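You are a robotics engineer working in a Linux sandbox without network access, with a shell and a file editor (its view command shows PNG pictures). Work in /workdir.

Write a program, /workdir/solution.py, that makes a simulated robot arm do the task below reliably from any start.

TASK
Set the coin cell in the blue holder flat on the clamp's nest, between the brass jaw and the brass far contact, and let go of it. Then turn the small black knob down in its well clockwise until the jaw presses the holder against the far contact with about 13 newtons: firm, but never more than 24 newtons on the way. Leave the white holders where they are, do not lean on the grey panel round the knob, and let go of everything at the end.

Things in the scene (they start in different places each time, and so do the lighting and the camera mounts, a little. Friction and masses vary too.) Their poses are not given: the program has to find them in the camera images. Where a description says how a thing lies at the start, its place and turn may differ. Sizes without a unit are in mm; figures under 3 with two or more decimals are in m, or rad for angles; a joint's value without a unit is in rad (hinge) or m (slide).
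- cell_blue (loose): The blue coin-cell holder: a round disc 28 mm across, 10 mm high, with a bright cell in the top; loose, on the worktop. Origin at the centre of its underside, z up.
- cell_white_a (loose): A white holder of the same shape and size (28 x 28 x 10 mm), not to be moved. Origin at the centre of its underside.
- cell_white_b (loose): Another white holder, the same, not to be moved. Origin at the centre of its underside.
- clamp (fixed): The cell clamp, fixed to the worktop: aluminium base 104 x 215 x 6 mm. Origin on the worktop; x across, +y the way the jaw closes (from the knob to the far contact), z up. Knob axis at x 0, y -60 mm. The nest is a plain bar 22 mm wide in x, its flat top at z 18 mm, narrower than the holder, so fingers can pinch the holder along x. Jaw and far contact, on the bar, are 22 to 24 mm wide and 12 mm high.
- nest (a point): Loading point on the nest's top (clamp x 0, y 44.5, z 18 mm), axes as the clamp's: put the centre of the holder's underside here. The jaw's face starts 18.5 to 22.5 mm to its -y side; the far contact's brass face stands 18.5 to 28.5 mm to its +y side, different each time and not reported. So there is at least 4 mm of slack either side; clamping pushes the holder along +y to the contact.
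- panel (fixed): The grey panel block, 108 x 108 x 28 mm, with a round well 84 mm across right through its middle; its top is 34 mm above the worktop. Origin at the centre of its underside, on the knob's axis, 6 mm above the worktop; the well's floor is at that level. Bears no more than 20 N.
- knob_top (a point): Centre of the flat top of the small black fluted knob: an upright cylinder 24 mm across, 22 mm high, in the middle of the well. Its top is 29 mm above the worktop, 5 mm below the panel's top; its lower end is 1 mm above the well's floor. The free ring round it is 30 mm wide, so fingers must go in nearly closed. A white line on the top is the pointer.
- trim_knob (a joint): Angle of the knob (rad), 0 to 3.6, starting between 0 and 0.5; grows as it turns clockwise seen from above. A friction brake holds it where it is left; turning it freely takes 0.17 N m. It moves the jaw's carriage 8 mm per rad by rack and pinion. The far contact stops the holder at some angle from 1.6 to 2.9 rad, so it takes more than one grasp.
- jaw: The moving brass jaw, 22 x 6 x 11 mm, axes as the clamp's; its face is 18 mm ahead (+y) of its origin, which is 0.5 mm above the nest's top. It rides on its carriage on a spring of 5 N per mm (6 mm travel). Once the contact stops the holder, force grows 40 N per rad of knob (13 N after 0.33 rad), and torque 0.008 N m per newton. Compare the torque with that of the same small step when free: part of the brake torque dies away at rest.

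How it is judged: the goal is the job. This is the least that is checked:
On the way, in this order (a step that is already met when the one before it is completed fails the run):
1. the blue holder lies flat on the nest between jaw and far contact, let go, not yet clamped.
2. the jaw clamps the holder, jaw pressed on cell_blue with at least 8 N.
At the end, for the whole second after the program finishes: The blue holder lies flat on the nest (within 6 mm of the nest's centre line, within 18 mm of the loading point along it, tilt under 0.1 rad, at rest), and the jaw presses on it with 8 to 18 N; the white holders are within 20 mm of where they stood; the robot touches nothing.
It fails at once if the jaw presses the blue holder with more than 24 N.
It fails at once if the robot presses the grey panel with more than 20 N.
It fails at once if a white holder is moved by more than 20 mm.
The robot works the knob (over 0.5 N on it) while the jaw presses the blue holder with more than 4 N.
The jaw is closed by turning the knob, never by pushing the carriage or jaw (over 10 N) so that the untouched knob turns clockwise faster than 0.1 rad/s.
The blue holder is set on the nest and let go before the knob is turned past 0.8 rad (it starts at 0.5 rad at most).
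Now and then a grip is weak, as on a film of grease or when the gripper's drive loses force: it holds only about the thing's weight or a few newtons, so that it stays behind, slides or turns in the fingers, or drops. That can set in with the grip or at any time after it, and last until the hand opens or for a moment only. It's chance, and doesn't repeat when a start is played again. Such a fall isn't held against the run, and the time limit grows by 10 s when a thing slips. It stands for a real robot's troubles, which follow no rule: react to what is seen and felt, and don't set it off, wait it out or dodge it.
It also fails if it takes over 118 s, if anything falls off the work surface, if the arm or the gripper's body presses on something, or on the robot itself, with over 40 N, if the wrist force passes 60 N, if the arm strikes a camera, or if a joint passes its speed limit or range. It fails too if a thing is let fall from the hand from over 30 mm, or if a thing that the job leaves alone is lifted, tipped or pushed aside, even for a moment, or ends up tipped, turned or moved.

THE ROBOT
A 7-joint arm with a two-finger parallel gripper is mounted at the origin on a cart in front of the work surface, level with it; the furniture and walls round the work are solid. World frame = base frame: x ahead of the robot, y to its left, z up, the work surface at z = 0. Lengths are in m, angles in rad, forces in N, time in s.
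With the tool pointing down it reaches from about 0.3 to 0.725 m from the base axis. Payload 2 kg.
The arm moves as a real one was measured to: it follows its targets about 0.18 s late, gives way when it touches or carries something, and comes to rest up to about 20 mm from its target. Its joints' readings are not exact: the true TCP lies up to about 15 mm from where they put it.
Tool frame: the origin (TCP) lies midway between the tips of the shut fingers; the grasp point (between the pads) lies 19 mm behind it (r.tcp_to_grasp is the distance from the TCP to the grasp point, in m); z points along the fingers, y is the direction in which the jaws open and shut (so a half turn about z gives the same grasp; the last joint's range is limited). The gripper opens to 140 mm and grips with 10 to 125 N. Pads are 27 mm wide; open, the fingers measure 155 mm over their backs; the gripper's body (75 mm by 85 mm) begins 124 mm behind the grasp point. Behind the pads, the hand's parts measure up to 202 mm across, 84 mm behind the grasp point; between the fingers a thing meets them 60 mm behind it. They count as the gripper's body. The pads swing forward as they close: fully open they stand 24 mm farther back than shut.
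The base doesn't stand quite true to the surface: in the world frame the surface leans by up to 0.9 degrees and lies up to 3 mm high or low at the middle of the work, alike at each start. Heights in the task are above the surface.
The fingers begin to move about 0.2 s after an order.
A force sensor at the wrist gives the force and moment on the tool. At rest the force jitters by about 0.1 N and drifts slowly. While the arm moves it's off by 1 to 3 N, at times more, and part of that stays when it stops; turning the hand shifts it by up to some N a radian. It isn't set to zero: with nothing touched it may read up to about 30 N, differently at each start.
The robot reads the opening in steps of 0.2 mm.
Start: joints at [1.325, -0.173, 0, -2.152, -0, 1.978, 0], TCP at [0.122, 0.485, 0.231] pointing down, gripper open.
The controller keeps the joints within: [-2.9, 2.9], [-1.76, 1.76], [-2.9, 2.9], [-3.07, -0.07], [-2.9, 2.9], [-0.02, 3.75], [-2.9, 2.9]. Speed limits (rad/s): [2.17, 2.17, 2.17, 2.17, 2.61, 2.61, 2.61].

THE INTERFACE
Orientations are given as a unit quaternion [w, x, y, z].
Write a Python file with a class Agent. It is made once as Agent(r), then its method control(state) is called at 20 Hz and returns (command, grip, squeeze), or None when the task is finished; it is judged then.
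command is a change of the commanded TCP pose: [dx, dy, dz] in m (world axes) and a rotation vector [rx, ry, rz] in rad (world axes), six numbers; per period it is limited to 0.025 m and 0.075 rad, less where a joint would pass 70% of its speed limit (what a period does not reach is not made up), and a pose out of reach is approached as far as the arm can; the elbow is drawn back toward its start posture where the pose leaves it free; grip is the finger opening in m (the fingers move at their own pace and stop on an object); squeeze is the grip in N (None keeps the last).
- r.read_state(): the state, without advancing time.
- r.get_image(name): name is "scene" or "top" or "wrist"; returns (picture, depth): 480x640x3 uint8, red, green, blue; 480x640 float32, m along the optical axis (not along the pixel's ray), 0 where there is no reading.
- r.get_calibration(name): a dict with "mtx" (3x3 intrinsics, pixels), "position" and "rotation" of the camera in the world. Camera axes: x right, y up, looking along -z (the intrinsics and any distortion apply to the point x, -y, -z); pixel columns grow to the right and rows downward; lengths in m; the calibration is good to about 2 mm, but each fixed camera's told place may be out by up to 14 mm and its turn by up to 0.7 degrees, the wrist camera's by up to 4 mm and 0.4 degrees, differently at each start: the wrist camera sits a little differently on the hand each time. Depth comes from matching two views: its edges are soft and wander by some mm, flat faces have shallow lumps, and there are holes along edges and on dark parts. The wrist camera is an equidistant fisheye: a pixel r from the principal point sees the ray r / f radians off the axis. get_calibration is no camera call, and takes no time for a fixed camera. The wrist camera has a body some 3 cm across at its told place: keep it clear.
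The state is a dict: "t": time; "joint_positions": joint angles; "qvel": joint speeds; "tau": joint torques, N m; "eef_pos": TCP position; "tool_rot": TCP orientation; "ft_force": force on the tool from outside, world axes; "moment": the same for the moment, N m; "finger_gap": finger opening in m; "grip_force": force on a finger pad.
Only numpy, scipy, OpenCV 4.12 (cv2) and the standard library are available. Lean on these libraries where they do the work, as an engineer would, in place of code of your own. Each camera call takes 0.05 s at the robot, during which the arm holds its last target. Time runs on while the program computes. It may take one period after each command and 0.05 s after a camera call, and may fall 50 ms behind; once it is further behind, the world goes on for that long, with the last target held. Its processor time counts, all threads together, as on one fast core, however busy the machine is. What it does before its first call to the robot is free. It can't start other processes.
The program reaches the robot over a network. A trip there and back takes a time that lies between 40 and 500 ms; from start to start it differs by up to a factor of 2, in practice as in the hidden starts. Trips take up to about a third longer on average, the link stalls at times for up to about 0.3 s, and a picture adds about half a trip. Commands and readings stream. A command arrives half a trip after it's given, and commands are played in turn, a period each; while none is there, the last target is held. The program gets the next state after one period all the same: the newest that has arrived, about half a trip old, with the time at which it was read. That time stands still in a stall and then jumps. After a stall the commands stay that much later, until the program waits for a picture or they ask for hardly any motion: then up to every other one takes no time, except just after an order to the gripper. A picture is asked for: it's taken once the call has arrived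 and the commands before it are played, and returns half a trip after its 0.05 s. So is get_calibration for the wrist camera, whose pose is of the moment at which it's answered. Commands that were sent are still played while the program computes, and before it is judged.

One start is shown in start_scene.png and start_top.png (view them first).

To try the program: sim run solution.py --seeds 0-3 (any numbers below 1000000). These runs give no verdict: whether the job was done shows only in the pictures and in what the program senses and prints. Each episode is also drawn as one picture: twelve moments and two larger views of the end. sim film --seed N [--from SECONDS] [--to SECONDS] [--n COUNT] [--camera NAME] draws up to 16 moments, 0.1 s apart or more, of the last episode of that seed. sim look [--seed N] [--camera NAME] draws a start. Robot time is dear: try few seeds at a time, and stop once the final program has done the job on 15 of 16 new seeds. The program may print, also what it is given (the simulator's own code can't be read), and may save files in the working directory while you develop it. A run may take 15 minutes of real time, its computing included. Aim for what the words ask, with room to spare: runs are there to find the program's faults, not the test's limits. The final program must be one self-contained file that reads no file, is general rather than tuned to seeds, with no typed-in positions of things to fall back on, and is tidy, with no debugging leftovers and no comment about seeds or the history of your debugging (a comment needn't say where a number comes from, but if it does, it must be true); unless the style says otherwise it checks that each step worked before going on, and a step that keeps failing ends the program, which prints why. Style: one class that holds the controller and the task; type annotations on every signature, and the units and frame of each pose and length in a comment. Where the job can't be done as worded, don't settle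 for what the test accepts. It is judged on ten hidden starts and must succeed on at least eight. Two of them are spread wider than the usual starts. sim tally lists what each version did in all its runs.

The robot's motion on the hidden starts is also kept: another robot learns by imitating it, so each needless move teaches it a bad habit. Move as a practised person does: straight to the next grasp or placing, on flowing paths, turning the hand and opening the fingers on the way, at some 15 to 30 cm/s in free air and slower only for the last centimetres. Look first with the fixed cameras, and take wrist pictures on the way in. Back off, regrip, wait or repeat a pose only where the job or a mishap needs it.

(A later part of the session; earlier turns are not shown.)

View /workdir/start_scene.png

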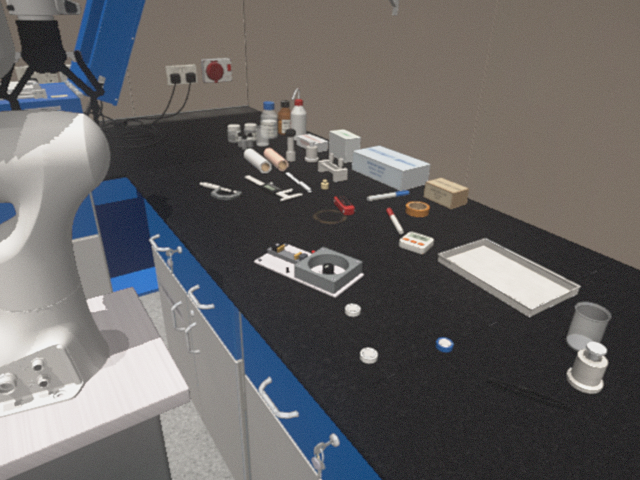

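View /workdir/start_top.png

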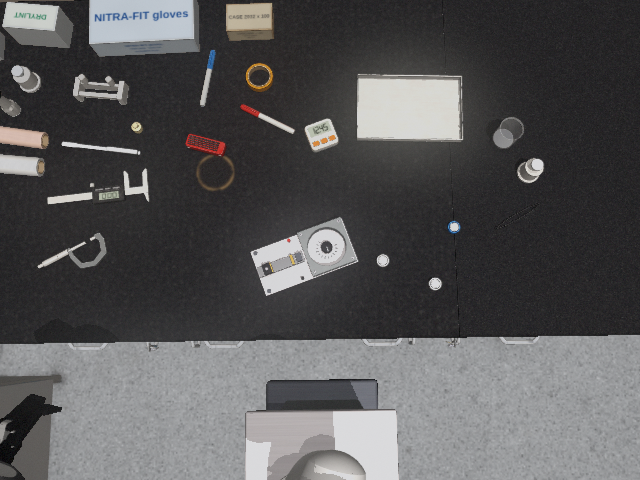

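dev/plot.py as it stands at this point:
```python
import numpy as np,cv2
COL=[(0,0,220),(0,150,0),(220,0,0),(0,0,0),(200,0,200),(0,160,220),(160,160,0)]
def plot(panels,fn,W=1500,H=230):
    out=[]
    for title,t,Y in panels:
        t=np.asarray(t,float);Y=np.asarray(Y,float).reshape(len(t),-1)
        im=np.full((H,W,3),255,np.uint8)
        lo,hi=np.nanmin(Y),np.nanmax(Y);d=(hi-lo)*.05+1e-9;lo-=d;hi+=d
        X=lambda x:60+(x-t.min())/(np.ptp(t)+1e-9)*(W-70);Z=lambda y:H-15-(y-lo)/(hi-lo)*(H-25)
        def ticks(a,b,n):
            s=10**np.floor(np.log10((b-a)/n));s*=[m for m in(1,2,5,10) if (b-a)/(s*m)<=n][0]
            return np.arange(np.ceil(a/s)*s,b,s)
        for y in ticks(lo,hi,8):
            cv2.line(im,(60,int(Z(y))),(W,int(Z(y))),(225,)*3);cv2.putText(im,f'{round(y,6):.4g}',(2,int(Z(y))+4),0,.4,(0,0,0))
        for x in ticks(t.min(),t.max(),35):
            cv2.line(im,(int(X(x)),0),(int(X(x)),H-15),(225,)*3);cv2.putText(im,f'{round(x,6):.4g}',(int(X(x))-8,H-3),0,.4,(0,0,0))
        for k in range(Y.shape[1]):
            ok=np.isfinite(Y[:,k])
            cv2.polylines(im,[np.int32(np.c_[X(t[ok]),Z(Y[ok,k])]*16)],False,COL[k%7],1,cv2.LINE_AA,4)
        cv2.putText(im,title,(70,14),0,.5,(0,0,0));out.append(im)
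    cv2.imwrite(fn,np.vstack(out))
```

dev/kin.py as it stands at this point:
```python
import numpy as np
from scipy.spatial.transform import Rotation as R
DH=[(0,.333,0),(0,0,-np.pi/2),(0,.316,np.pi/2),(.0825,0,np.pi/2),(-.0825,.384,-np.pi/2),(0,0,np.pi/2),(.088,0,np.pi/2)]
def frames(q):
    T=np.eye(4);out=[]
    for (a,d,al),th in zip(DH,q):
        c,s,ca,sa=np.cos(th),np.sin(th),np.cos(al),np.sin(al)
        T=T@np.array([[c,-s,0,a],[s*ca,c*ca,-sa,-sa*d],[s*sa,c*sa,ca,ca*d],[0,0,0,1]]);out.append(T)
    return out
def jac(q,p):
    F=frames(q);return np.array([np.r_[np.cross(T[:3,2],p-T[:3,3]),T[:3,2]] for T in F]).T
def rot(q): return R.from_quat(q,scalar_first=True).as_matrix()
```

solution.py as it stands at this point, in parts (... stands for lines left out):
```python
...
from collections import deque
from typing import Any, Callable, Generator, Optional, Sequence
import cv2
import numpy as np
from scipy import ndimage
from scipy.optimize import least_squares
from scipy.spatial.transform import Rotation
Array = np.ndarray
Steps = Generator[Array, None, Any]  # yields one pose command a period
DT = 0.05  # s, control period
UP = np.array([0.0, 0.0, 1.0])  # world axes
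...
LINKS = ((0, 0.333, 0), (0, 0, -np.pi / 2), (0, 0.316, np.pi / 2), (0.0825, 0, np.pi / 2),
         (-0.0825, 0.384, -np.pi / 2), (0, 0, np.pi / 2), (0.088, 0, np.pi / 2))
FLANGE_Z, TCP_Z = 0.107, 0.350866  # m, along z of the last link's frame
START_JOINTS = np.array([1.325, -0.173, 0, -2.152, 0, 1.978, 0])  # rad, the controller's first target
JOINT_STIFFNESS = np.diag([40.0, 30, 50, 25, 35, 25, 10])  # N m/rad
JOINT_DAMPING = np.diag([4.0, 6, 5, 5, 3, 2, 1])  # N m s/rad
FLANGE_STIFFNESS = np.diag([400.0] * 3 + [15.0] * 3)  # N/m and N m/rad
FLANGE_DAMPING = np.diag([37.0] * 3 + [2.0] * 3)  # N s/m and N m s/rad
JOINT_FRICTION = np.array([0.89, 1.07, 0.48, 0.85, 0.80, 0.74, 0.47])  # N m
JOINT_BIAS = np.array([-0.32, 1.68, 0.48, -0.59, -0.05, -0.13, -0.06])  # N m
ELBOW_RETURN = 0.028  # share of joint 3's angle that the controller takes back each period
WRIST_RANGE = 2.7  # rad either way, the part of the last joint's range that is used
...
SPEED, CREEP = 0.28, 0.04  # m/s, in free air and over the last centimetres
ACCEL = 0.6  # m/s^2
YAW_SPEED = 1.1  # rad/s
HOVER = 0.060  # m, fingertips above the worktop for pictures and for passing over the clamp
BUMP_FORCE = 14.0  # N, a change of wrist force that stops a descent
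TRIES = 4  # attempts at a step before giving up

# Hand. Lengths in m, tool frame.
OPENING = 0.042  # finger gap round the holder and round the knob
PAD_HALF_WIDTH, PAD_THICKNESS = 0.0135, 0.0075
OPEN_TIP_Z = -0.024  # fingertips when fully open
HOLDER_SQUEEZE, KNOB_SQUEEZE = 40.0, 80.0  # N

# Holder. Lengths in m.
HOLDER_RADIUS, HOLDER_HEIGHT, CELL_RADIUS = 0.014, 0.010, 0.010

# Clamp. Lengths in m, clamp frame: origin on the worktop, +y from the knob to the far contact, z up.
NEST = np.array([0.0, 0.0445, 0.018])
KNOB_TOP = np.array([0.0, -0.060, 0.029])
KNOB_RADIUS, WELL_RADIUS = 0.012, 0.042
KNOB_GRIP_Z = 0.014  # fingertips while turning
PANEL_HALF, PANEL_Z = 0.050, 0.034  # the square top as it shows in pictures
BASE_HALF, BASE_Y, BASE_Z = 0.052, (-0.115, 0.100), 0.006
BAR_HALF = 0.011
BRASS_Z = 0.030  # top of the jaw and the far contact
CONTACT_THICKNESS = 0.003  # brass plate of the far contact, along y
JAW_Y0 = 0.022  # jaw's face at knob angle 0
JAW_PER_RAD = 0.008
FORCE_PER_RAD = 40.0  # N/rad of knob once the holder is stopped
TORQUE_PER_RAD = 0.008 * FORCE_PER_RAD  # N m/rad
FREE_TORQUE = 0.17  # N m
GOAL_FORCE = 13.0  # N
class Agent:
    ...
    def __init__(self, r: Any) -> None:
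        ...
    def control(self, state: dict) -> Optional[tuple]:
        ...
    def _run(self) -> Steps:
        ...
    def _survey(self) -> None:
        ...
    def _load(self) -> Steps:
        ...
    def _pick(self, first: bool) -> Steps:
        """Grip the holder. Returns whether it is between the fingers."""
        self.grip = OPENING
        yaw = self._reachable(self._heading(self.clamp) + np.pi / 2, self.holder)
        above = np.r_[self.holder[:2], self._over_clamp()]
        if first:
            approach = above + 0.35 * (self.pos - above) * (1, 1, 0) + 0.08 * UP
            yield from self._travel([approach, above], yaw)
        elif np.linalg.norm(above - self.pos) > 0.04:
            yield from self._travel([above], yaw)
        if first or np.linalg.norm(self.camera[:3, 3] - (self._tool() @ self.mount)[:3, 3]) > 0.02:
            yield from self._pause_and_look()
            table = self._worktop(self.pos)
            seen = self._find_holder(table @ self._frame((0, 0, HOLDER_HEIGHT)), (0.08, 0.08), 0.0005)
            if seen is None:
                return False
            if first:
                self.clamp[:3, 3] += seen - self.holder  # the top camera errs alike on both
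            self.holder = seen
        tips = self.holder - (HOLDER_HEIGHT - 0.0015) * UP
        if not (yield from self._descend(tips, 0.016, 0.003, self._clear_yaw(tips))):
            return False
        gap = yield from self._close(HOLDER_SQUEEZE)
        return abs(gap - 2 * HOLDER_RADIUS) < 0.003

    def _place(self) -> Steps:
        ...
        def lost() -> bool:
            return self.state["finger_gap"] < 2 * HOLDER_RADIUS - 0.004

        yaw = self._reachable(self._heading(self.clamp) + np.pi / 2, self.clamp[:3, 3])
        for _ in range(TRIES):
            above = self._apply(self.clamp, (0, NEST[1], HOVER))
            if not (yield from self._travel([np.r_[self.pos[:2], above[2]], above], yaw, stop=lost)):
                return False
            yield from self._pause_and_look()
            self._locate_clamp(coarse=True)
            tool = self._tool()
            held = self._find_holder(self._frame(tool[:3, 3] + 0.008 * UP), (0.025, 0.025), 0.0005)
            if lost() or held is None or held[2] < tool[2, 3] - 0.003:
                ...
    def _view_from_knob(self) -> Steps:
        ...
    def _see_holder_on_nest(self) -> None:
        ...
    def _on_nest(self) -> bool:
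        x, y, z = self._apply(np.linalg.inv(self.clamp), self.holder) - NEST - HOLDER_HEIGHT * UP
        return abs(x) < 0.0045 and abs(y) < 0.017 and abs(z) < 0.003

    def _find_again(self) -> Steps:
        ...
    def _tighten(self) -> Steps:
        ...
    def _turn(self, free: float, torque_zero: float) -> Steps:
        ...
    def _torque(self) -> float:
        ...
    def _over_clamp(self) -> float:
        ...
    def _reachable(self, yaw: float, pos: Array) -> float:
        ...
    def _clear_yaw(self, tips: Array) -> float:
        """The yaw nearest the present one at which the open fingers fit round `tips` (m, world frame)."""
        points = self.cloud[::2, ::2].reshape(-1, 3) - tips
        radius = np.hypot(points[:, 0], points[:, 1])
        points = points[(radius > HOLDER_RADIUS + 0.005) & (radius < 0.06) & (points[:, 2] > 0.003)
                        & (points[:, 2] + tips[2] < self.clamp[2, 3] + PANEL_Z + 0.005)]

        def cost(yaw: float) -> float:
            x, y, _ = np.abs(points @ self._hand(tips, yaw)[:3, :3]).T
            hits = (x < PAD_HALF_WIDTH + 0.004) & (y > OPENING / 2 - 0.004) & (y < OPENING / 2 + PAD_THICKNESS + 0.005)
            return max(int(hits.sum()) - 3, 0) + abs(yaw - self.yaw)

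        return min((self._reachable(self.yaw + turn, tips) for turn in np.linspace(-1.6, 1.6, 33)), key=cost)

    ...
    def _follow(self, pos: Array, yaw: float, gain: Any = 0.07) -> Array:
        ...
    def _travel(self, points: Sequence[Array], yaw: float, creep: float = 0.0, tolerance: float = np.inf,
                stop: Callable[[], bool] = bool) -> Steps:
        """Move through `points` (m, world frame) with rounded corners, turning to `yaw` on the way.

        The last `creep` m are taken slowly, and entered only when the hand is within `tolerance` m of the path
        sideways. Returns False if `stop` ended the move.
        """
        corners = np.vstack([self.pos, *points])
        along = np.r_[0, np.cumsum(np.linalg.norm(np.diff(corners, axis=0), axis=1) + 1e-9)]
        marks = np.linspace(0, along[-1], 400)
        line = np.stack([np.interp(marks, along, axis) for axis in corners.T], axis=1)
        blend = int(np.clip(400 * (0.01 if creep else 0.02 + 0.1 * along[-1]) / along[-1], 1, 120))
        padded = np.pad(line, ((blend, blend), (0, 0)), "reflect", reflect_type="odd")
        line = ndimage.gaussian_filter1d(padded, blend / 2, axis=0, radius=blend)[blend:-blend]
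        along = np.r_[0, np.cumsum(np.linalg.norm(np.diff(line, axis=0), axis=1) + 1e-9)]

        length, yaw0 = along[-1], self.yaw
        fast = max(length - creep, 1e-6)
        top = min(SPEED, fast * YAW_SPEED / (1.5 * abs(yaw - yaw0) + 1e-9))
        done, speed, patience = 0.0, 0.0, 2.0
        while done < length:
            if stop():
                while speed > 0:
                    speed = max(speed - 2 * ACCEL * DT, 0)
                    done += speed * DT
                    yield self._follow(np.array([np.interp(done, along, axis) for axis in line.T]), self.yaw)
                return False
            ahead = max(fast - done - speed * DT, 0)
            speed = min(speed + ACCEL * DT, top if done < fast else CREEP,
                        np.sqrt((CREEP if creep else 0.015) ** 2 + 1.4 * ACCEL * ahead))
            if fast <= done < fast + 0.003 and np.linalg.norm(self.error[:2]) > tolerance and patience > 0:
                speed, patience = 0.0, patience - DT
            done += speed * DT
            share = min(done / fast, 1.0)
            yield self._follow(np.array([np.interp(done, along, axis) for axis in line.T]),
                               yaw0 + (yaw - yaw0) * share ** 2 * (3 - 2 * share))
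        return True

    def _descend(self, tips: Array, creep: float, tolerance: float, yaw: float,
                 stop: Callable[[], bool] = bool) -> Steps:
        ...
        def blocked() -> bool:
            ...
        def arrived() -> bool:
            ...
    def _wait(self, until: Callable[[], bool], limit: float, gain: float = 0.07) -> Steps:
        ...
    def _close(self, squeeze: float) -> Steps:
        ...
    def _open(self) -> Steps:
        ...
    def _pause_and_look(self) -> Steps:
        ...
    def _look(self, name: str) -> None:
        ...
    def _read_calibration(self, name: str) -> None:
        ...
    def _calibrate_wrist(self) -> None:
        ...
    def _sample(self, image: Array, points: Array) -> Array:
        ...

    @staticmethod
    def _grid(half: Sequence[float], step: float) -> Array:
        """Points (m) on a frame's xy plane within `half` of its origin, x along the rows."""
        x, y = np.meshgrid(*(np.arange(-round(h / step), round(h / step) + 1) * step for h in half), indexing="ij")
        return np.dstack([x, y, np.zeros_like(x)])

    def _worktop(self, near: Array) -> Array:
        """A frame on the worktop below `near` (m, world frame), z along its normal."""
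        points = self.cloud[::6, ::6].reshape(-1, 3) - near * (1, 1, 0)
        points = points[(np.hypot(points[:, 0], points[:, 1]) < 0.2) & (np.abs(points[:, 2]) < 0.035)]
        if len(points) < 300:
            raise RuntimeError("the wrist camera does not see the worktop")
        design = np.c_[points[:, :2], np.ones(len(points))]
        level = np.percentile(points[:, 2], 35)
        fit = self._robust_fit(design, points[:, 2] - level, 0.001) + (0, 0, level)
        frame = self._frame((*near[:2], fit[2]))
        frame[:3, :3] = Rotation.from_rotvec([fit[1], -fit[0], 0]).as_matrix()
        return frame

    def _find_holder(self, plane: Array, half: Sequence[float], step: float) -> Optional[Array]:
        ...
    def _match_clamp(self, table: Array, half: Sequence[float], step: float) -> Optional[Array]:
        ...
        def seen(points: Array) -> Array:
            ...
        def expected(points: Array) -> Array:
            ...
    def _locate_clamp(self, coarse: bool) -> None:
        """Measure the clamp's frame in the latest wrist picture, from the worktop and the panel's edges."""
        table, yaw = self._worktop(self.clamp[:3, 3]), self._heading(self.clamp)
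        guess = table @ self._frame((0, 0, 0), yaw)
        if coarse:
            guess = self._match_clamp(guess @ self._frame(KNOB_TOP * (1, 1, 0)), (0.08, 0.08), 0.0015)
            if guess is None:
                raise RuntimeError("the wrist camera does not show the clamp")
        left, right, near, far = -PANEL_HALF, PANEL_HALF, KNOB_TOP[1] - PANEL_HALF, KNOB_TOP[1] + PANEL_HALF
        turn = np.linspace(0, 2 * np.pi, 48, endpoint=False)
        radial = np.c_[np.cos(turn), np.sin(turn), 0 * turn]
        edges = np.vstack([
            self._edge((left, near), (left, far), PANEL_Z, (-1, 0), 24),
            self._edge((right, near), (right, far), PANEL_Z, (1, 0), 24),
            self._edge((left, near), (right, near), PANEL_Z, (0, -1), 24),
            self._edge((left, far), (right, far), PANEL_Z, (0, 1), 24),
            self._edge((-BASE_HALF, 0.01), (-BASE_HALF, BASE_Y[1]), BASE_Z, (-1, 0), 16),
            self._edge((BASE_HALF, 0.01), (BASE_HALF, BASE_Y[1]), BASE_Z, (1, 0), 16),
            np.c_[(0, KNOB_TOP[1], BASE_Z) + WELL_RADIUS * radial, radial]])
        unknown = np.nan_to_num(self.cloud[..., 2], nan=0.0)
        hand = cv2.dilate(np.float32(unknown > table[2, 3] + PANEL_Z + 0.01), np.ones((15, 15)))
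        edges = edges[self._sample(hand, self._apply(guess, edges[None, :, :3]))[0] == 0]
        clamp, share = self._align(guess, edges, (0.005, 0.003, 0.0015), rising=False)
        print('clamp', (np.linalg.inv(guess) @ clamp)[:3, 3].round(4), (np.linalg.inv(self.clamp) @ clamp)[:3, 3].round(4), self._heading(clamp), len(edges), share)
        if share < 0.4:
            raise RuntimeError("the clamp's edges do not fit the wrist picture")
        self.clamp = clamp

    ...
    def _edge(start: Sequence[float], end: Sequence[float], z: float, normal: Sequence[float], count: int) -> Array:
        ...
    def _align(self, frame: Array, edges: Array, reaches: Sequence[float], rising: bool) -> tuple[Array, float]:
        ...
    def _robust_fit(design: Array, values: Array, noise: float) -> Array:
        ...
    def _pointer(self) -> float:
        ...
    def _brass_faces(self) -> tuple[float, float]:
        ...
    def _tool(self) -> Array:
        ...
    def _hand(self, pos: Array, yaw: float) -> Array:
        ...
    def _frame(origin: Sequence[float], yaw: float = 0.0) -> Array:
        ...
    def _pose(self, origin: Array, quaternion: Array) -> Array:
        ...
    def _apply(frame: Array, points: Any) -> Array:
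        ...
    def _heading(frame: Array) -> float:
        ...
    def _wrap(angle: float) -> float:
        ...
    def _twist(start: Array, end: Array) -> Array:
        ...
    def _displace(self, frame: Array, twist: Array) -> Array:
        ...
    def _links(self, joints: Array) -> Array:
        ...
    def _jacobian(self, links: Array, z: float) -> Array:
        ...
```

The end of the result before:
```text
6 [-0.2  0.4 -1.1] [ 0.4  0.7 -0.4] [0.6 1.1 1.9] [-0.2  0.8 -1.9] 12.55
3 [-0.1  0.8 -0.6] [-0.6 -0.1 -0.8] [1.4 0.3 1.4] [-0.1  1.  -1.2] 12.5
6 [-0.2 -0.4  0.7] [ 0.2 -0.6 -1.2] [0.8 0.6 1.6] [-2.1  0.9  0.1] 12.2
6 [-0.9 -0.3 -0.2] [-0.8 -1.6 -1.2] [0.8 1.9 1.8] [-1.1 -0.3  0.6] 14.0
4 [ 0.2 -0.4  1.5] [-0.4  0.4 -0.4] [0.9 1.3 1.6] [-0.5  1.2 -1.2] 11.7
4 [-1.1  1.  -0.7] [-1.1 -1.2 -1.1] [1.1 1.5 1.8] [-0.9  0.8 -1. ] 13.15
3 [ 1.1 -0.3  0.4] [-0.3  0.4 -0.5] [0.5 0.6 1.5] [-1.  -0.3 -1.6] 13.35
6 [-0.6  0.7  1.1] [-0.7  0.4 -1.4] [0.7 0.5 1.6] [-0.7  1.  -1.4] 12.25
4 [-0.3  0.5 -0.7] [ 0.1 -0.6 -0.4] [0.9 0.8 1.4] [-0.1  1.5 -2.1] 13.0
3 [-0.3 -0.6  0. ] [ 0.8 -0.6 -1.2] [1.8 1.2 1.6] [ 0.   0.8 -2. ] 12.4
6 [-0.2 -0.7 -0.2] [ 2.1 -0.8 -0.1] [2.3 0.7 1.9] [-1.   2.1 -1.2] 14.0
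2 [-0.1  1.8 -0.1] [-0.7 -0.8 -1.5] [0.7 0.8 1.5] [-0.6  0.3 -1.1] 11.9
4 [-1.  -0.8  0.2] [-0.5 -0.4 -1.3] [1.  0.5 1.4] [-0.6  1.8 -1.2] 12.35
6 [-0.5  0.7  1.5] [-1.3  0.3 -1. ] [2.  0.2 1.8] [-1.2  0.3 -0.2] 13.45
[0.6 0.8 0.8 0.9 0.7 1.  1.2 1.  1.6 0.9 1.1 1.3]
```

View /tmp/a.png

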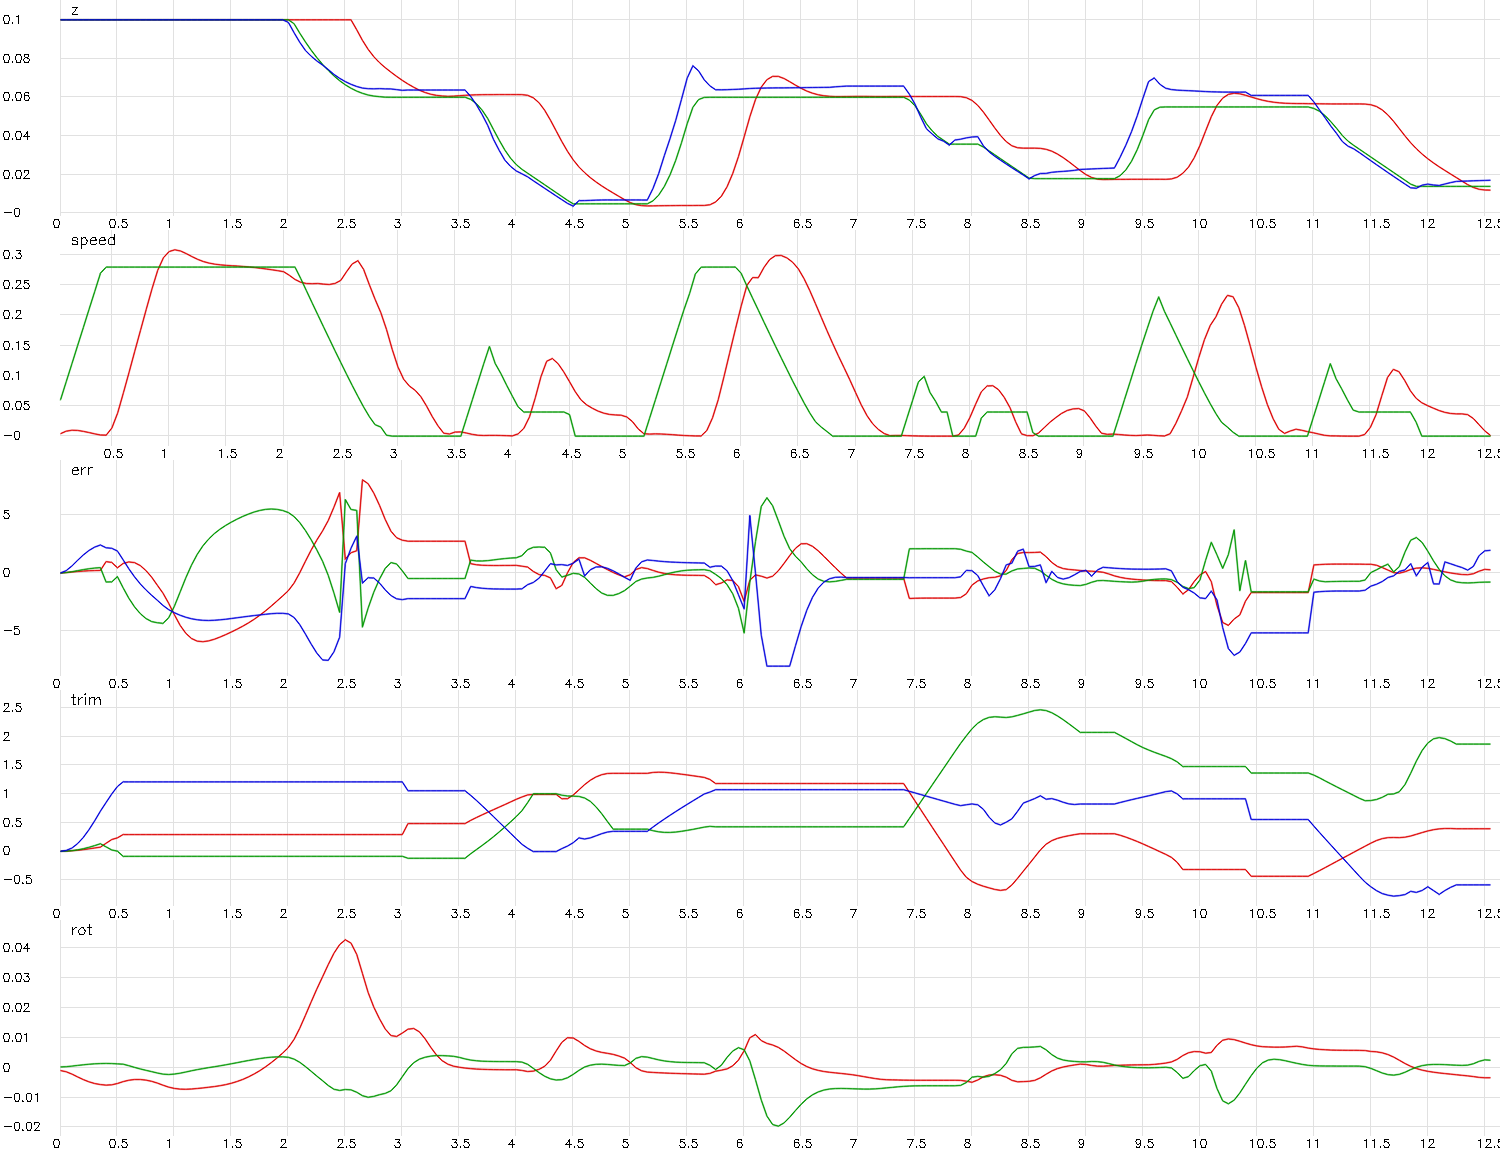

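```bash
cd /workdir; cat > dev/wrap.py <<'E'


_Base = Agent
class Agent(_Base):
    def __init__(s, r):
        super().__init__(r); s.L=[]; s.P=[]; s.done=False
    def _look(s, name):
        class Spy:
            def get_image(_, n):
                s.im=r.get_image(n); return s.im
            def __getattr__(_, k): return getattr(r,k)
        r=s.r; s.r=Spy(); super()._look(name); s.r=r
        s.P.append(dict(name=name,im=s.im,st=s.state,cal=s.calibration[name],mount=s.mount.copy(),clamp=s.clamp.copy(),holder=np.copy(s.holder)))
    def control(s, st):
        import pickle, traceback
        try: c=super().control(st)
        except Exception: traceback.print_exc(file=__import__('sys').stdout); c=None
        g=s.task; names=[]
        while g is not None and hasattr(g,'gi_code'): names.append(g.gi_code.co_name); g=g.gi_yieldfrom
        s.L.append(dict(st=s.state,pos=s.pos.copy(),yaw=s.yaw,err=s.error.copy(),trim=s.trim.copy(),grip=s.grip,tag='/'.join(names),tq=s._torque()))
        if c is None:
            k=int(abs(s.calibration['top']['position'][0])*1e7)%100000
            pickle.dump((s.L,s.P),open(f'/workdir/data/r_{k}.pkl','wb')); print('log',k)
        return c
E
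cat > dev/go.sh <<'E'
cd /workdir; cat solution.py dev/wrap.py > dev/dbg.py; sim run dev/dbg.py --seeds $1
E
cat > dev/show.py <<'E'
import sys,pickle,numpy as np,cv2
from plot import plot
from kin import *
L,P=pickle.load(open(f'data/r_{sys.argv[1]}.pkl','rb'))
g=lambda k:np.array([l['st'][k] for l in L]);h=lambda k:np.array([l[k] for l in L]);t=g('t')
yaw=np.unwrap([np.arctan2(*rot(q)[1::-1,0]) for q in g('tool_rot')])
sp=np.linalg.norm(np.diff(g('eef_pos'),axis=0),axis=1)/np.maximum(np.diff(t),.02)
plot([('z',t,np.c_[g('eef_pos')[:,2],h('pos')[:,2]].clip(-1,.1)),('speed',t[1:],sp),('err',t,h('err')[:,:3].clip(-.008,.008)*1e3),('F',t,g('ft_force')-g('ft_force')[0]),('torque',t,h('tq')-h('tq')[0]),('yaw',t,np.c_[yaw,h('yaw')]),('gap,force',t,np.c_[g('finger_gap').clip(0,.05)*1e3,g('grip_force')])],'/tmp/a.png',H=200)
ims=[p['im'][0][...,::-1] for p in P if p['name']=='wrist'][1:]
ims=[cv2.resize(i[20:440,140:460],None,fx=1.4,fy=1.4) for i in ims]
while len(ims)%4: ims.append(ims[0]*0)
cv2.imwrite('/tmp/b.png',np.vstack([np.hstack(ims[i:i+4]) for i in range(0,len(ims),4)]))
last=None
for l in L:
    if l['tag']!=last and len(sys.argv)>2: print(round(l['st']['t'],2),l['tag'])
    last=l['tag']
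E
bash dev/go.sh 0; python3 dev/show.py 27326
```

View /tmp/a.png

View /tmp/b.png

```text
seed 0: ran (25.47 s, 0.49 s of it while the program computed)
  peaks (forces smoothed over 0.04 s; joint_speed as a share of its limit): {'wrist_N': 12.34, 'joint_speed': 0.43}
  printed:
    mount [ 0.00201938 -0.00096981 -0.00127588] 1.0 6
    match 0.8712885975837708
    6.9 s: the holder is not where it should be, looking for it
    11.0 s: the holder is not where it should be, looking for it
    14.7 s: the holder is not where it should be, looking for it
    18.9 s: the holder is not where it should be, looking for it
    22.8 s: the holder is not where it should be, looking for it
    Giving up at 23.7 s: the holder could not be set on the nest
    log 27326
seed 0 drawn, picture: /workdir/pics/film_6_0.png
1 run
```

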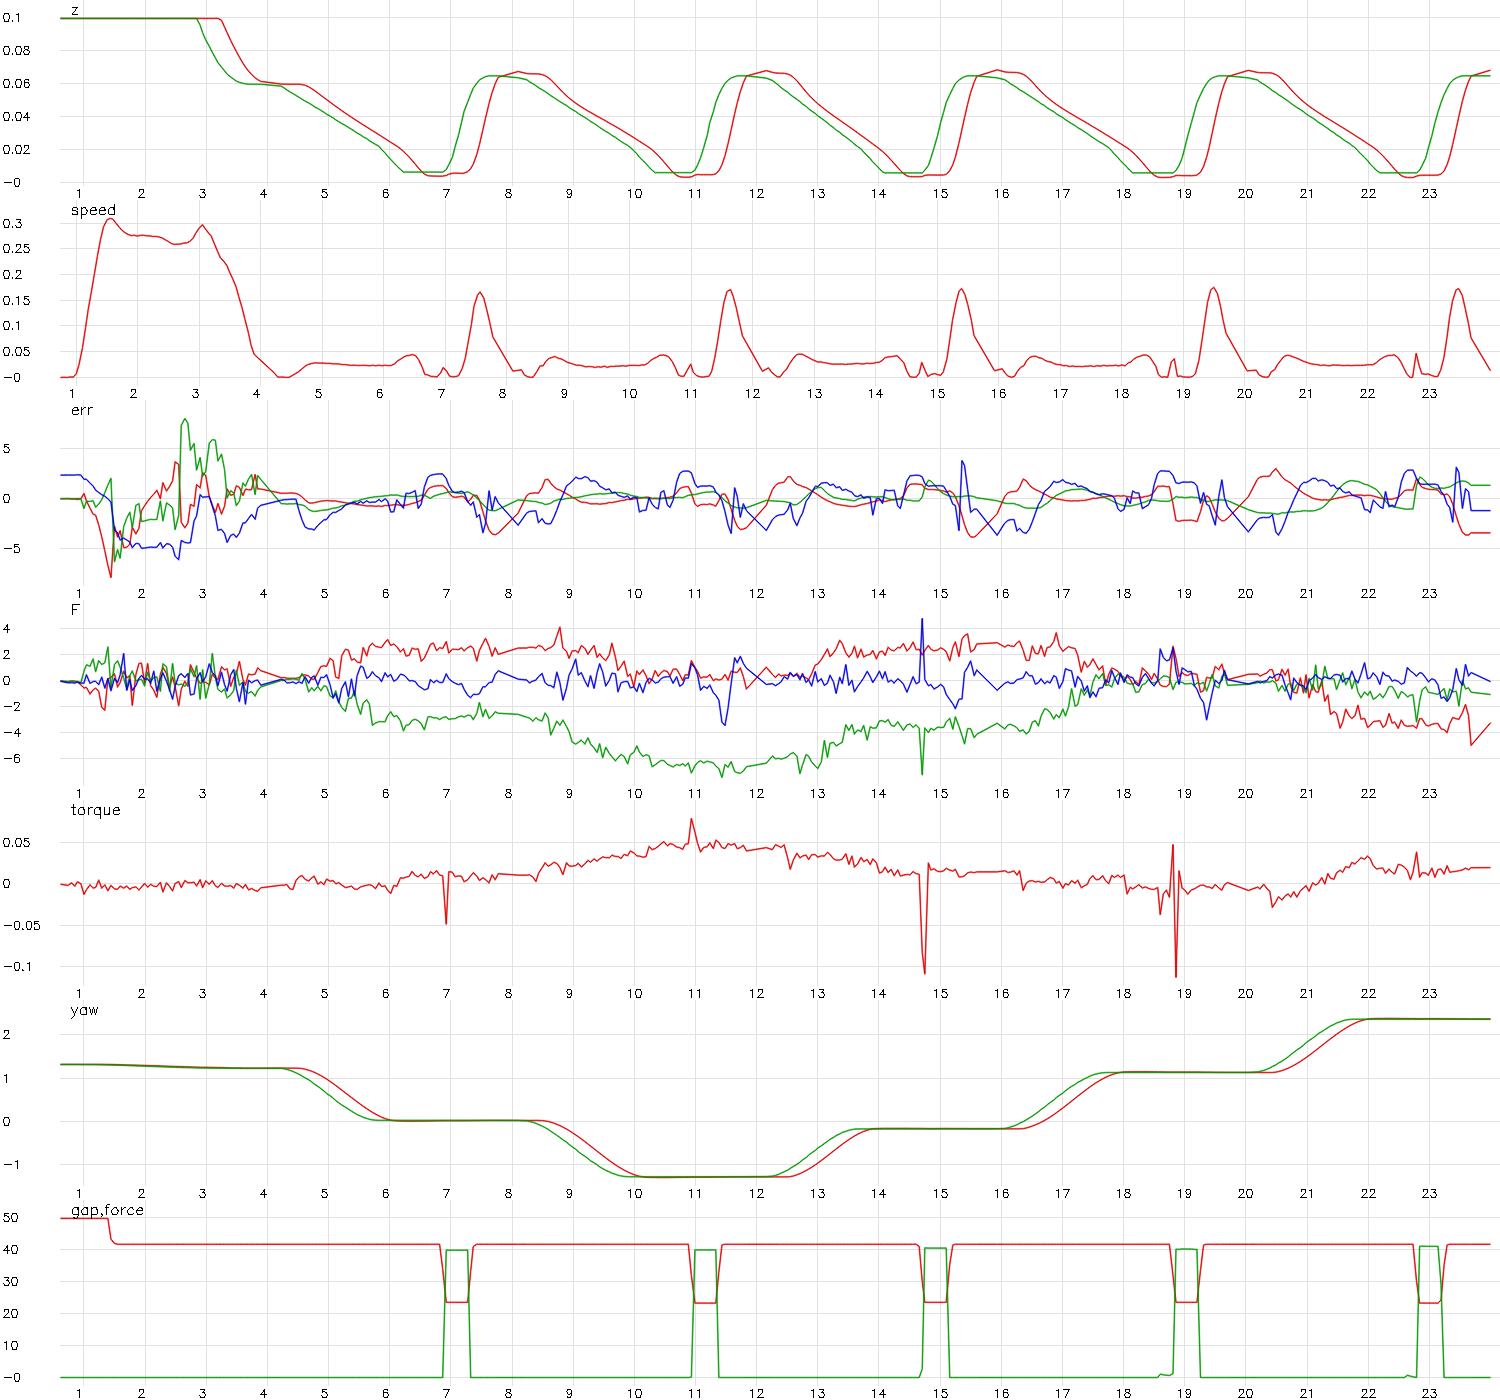

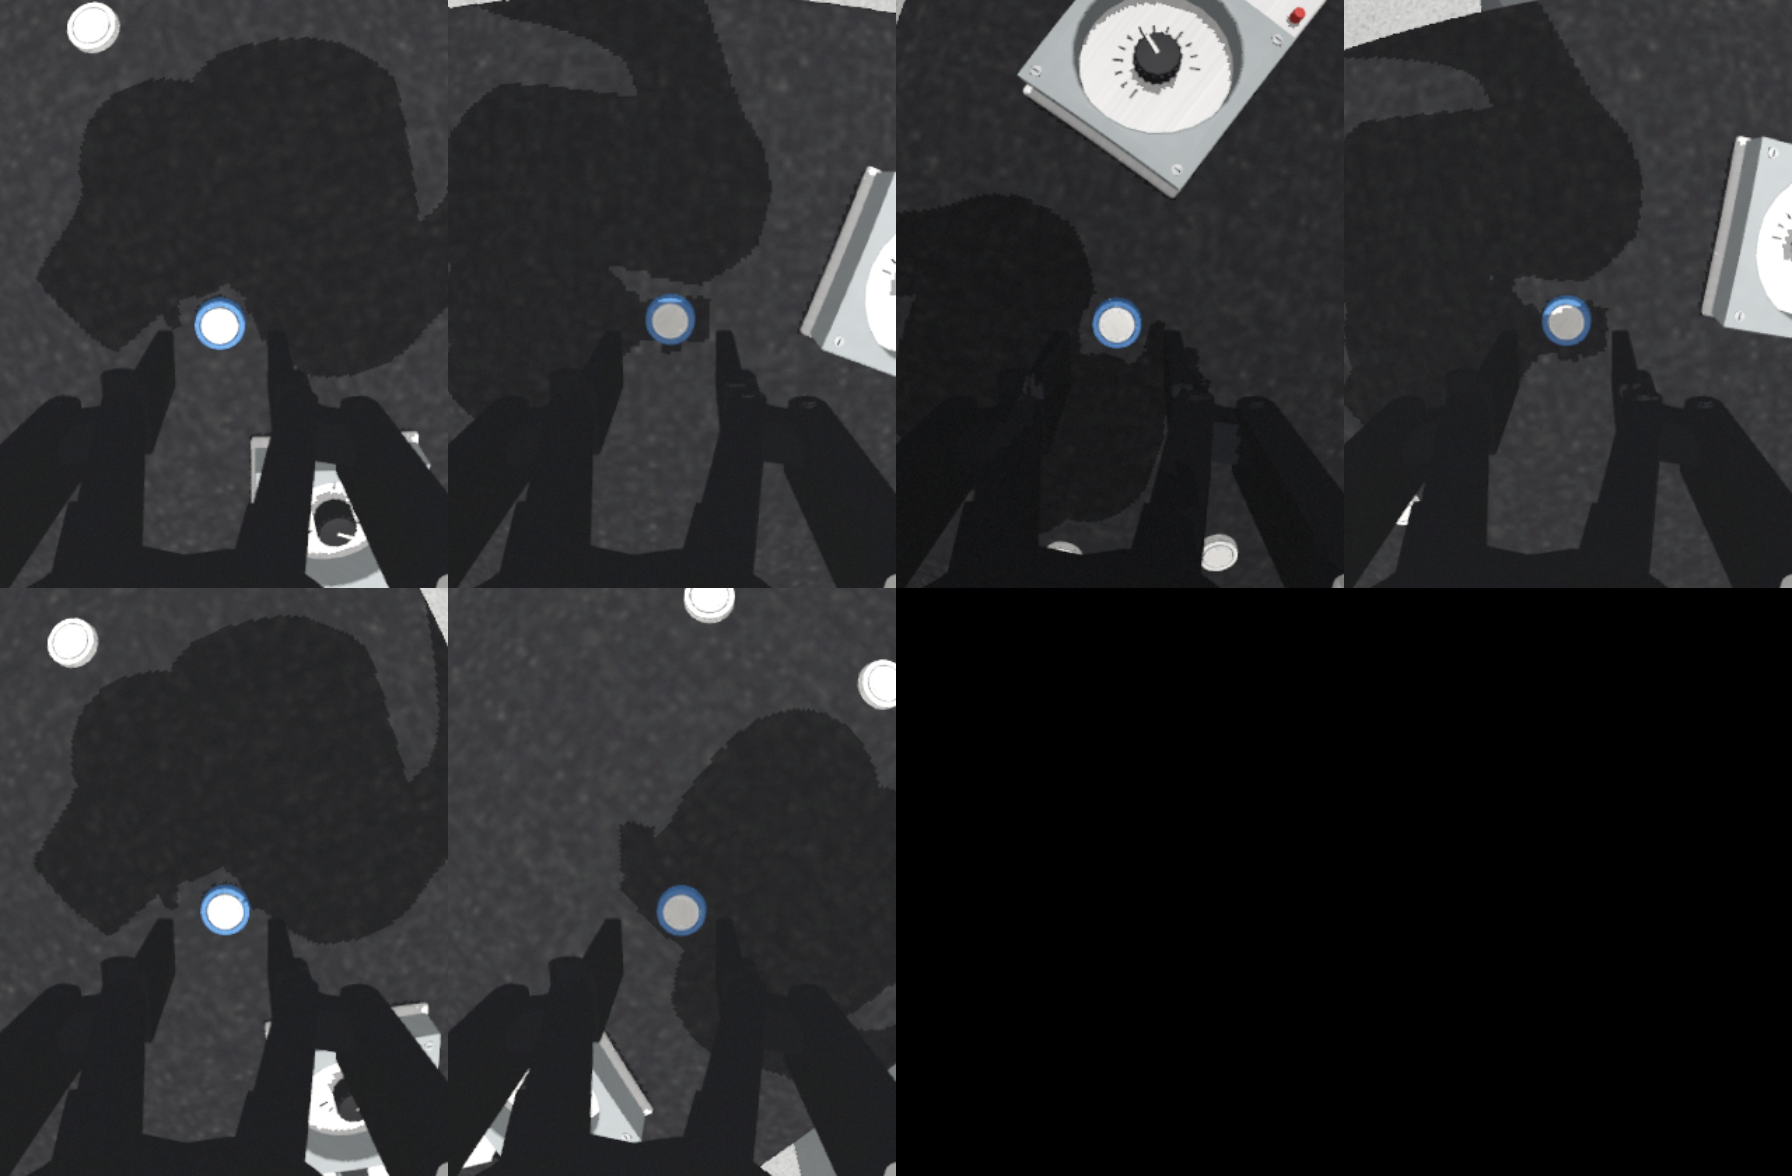

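```bash
cd /workdir; python3 - <<'E'
s=open('solution.py').read()
s=s.replace("HOLDER_SQUEEZE, KNOB_SQUEEZE = 40.0, 80.0  # N","HOLDER_SQUEEZE, KNOB_SQUEEZE = 20.0, 60.0  # N\nEMPTY_GAP = 0.016  # below this the fingers hold nothing; they flex, so a held thing reads some mm narrow")
s=s.replace("return abs(gap - 2 * HOLDER_RADIUS) < 0.003","print('gap',gap)\n        return EMPTY_GAP < gap < 2 * HOLDER_RADIUS + 0.002")
s=s.replace('''["finger_gap"] < 2 * HOLDER_RADIUS - 0.004''','''["finger_gap"] < EMPTY_GAP''')
s=s.replace('''        points = self.cloud[::2, ::2].reshape(-1, 3) - tips
''','''        points = self.cloud[self._near_hand() == 0][::3] - tips
''')
s=s.replace('''(points[:, 2] > 0.003)
                        & (points[:, 2] + tips[2] < self.clamp[2, 3] + PANEL_Z + 0.005)]''','''(points[:, 2] > 0.003)]''')
s=s.replace('''        unknown = np.nan_to_num(self.cloud[..., 2], nan=0.0)
        hand = cv2.dilate(np.float32(unknown > table[2, 3] + PANEL_Z + 0.01), np.ones((15, 15)))
        edges = edges[self._sample(hand,''','''        edges = edges[self._sample(self._near_hand(),''')
s=s.replace('''    def _worktop(self''','''    def _near_hand(self) -> Array:
        """Mask of the pixels on or beside the hand, which is all that stands higher than the panel."""
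        return cv2.dilate(np.uint8(self.cloud[..., 2] > self.clamp[2, 3] + PANEL_Z + 0.01), np.ones((19, 19)))

    def _worktop(self''')
s=s.replace("if first:\n                self.clamp[:3, 3] += seen - self.holder  # the top camera errs alike on both","if first:\n                self.clamp[:3, 3] += seen - self.holder  # the top camera errs alike on both")
s=s.replace('''                        np.sqrt((CREEP if creep else 0.015) ** 2 + 1.4 * ACCEL * ahead))
''','''                        np.sqrt((CREEP if creep else 0.015) ** 2 + 1.4 * ACCEL * ahead))
            if done >= fast:
                speed = min(speed, 0.008 + 5 * (length - done))
''')
s=s.replace("            if lost() or held is None","            print('held', None if held is None else self._apply(np.linalg.inv(tool), held))\n            if lost() or held is None")
s=s.replace("        return abs(x) < 0.0045","        print('nest',x,y,z)\n        return abs(x) < 0.0045")
open('solution.py','w').write(s)
E
bash dev/go.sh 0; python3 dev/show.py 27326
```

View /tmp/a.png

View /tmp/b.png

```text
seed 0: ran (20.57 s, 0.37 s of it while the program computed)
  peaks (forces smoothed over 0.04 s; joint_speed as a share of its limit): {'wrist_N': 7.67, 'joint_speed': 0.42}
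  printed:
    mount [ 0.00201938 -0.00096981 -0.00127588] 1.0 6
    match 0.8712885975837708
    gap 0.024804
    match 0.7956926822662354
    clamp [ 0.0002 -0.0012 -0.0025] [ 0.0009  0.0033 -0.002 ] -0.3332993997416971 165 0.9636363636363636
    held [ 0.00067606 -0.00029834 -0.00742485]
    clamp [-0.0004 -0.0019 -0.0018] [-0.0003 -0.0019  0.0001] -0.3316668366662299 103 0.7184466019417476
    nest 0.0014708232053395887 -0.0002500389936233166 0.001296957908140257
    pointer 0.40496017684628893 0.647130609070245 29.229166 192.40155
    angle 0.405 jaw 25.10 (25.24) contact 69.00 touch 2.392
    clamp [-0.0041 -0.0003  0.0003] [-0.0041 -0.0003  0.0001] -0.3298102920965663 129 0.7286821705426356
    pointer 2.6936742392855924 2.855597268146578 43.364582 208.98592
    nest 0.0023597872639185002 0.008525706572959299 -0.0008007934861172464
    gap 0.019889999999999998 felt 12.542509075212172 seen 12.0 angle 2.694 (0.0393, 0.06609999999999999) True
    log 27326
seed 0 drawn, picture: /workdir/pics/film_7_0.png
1 run
```

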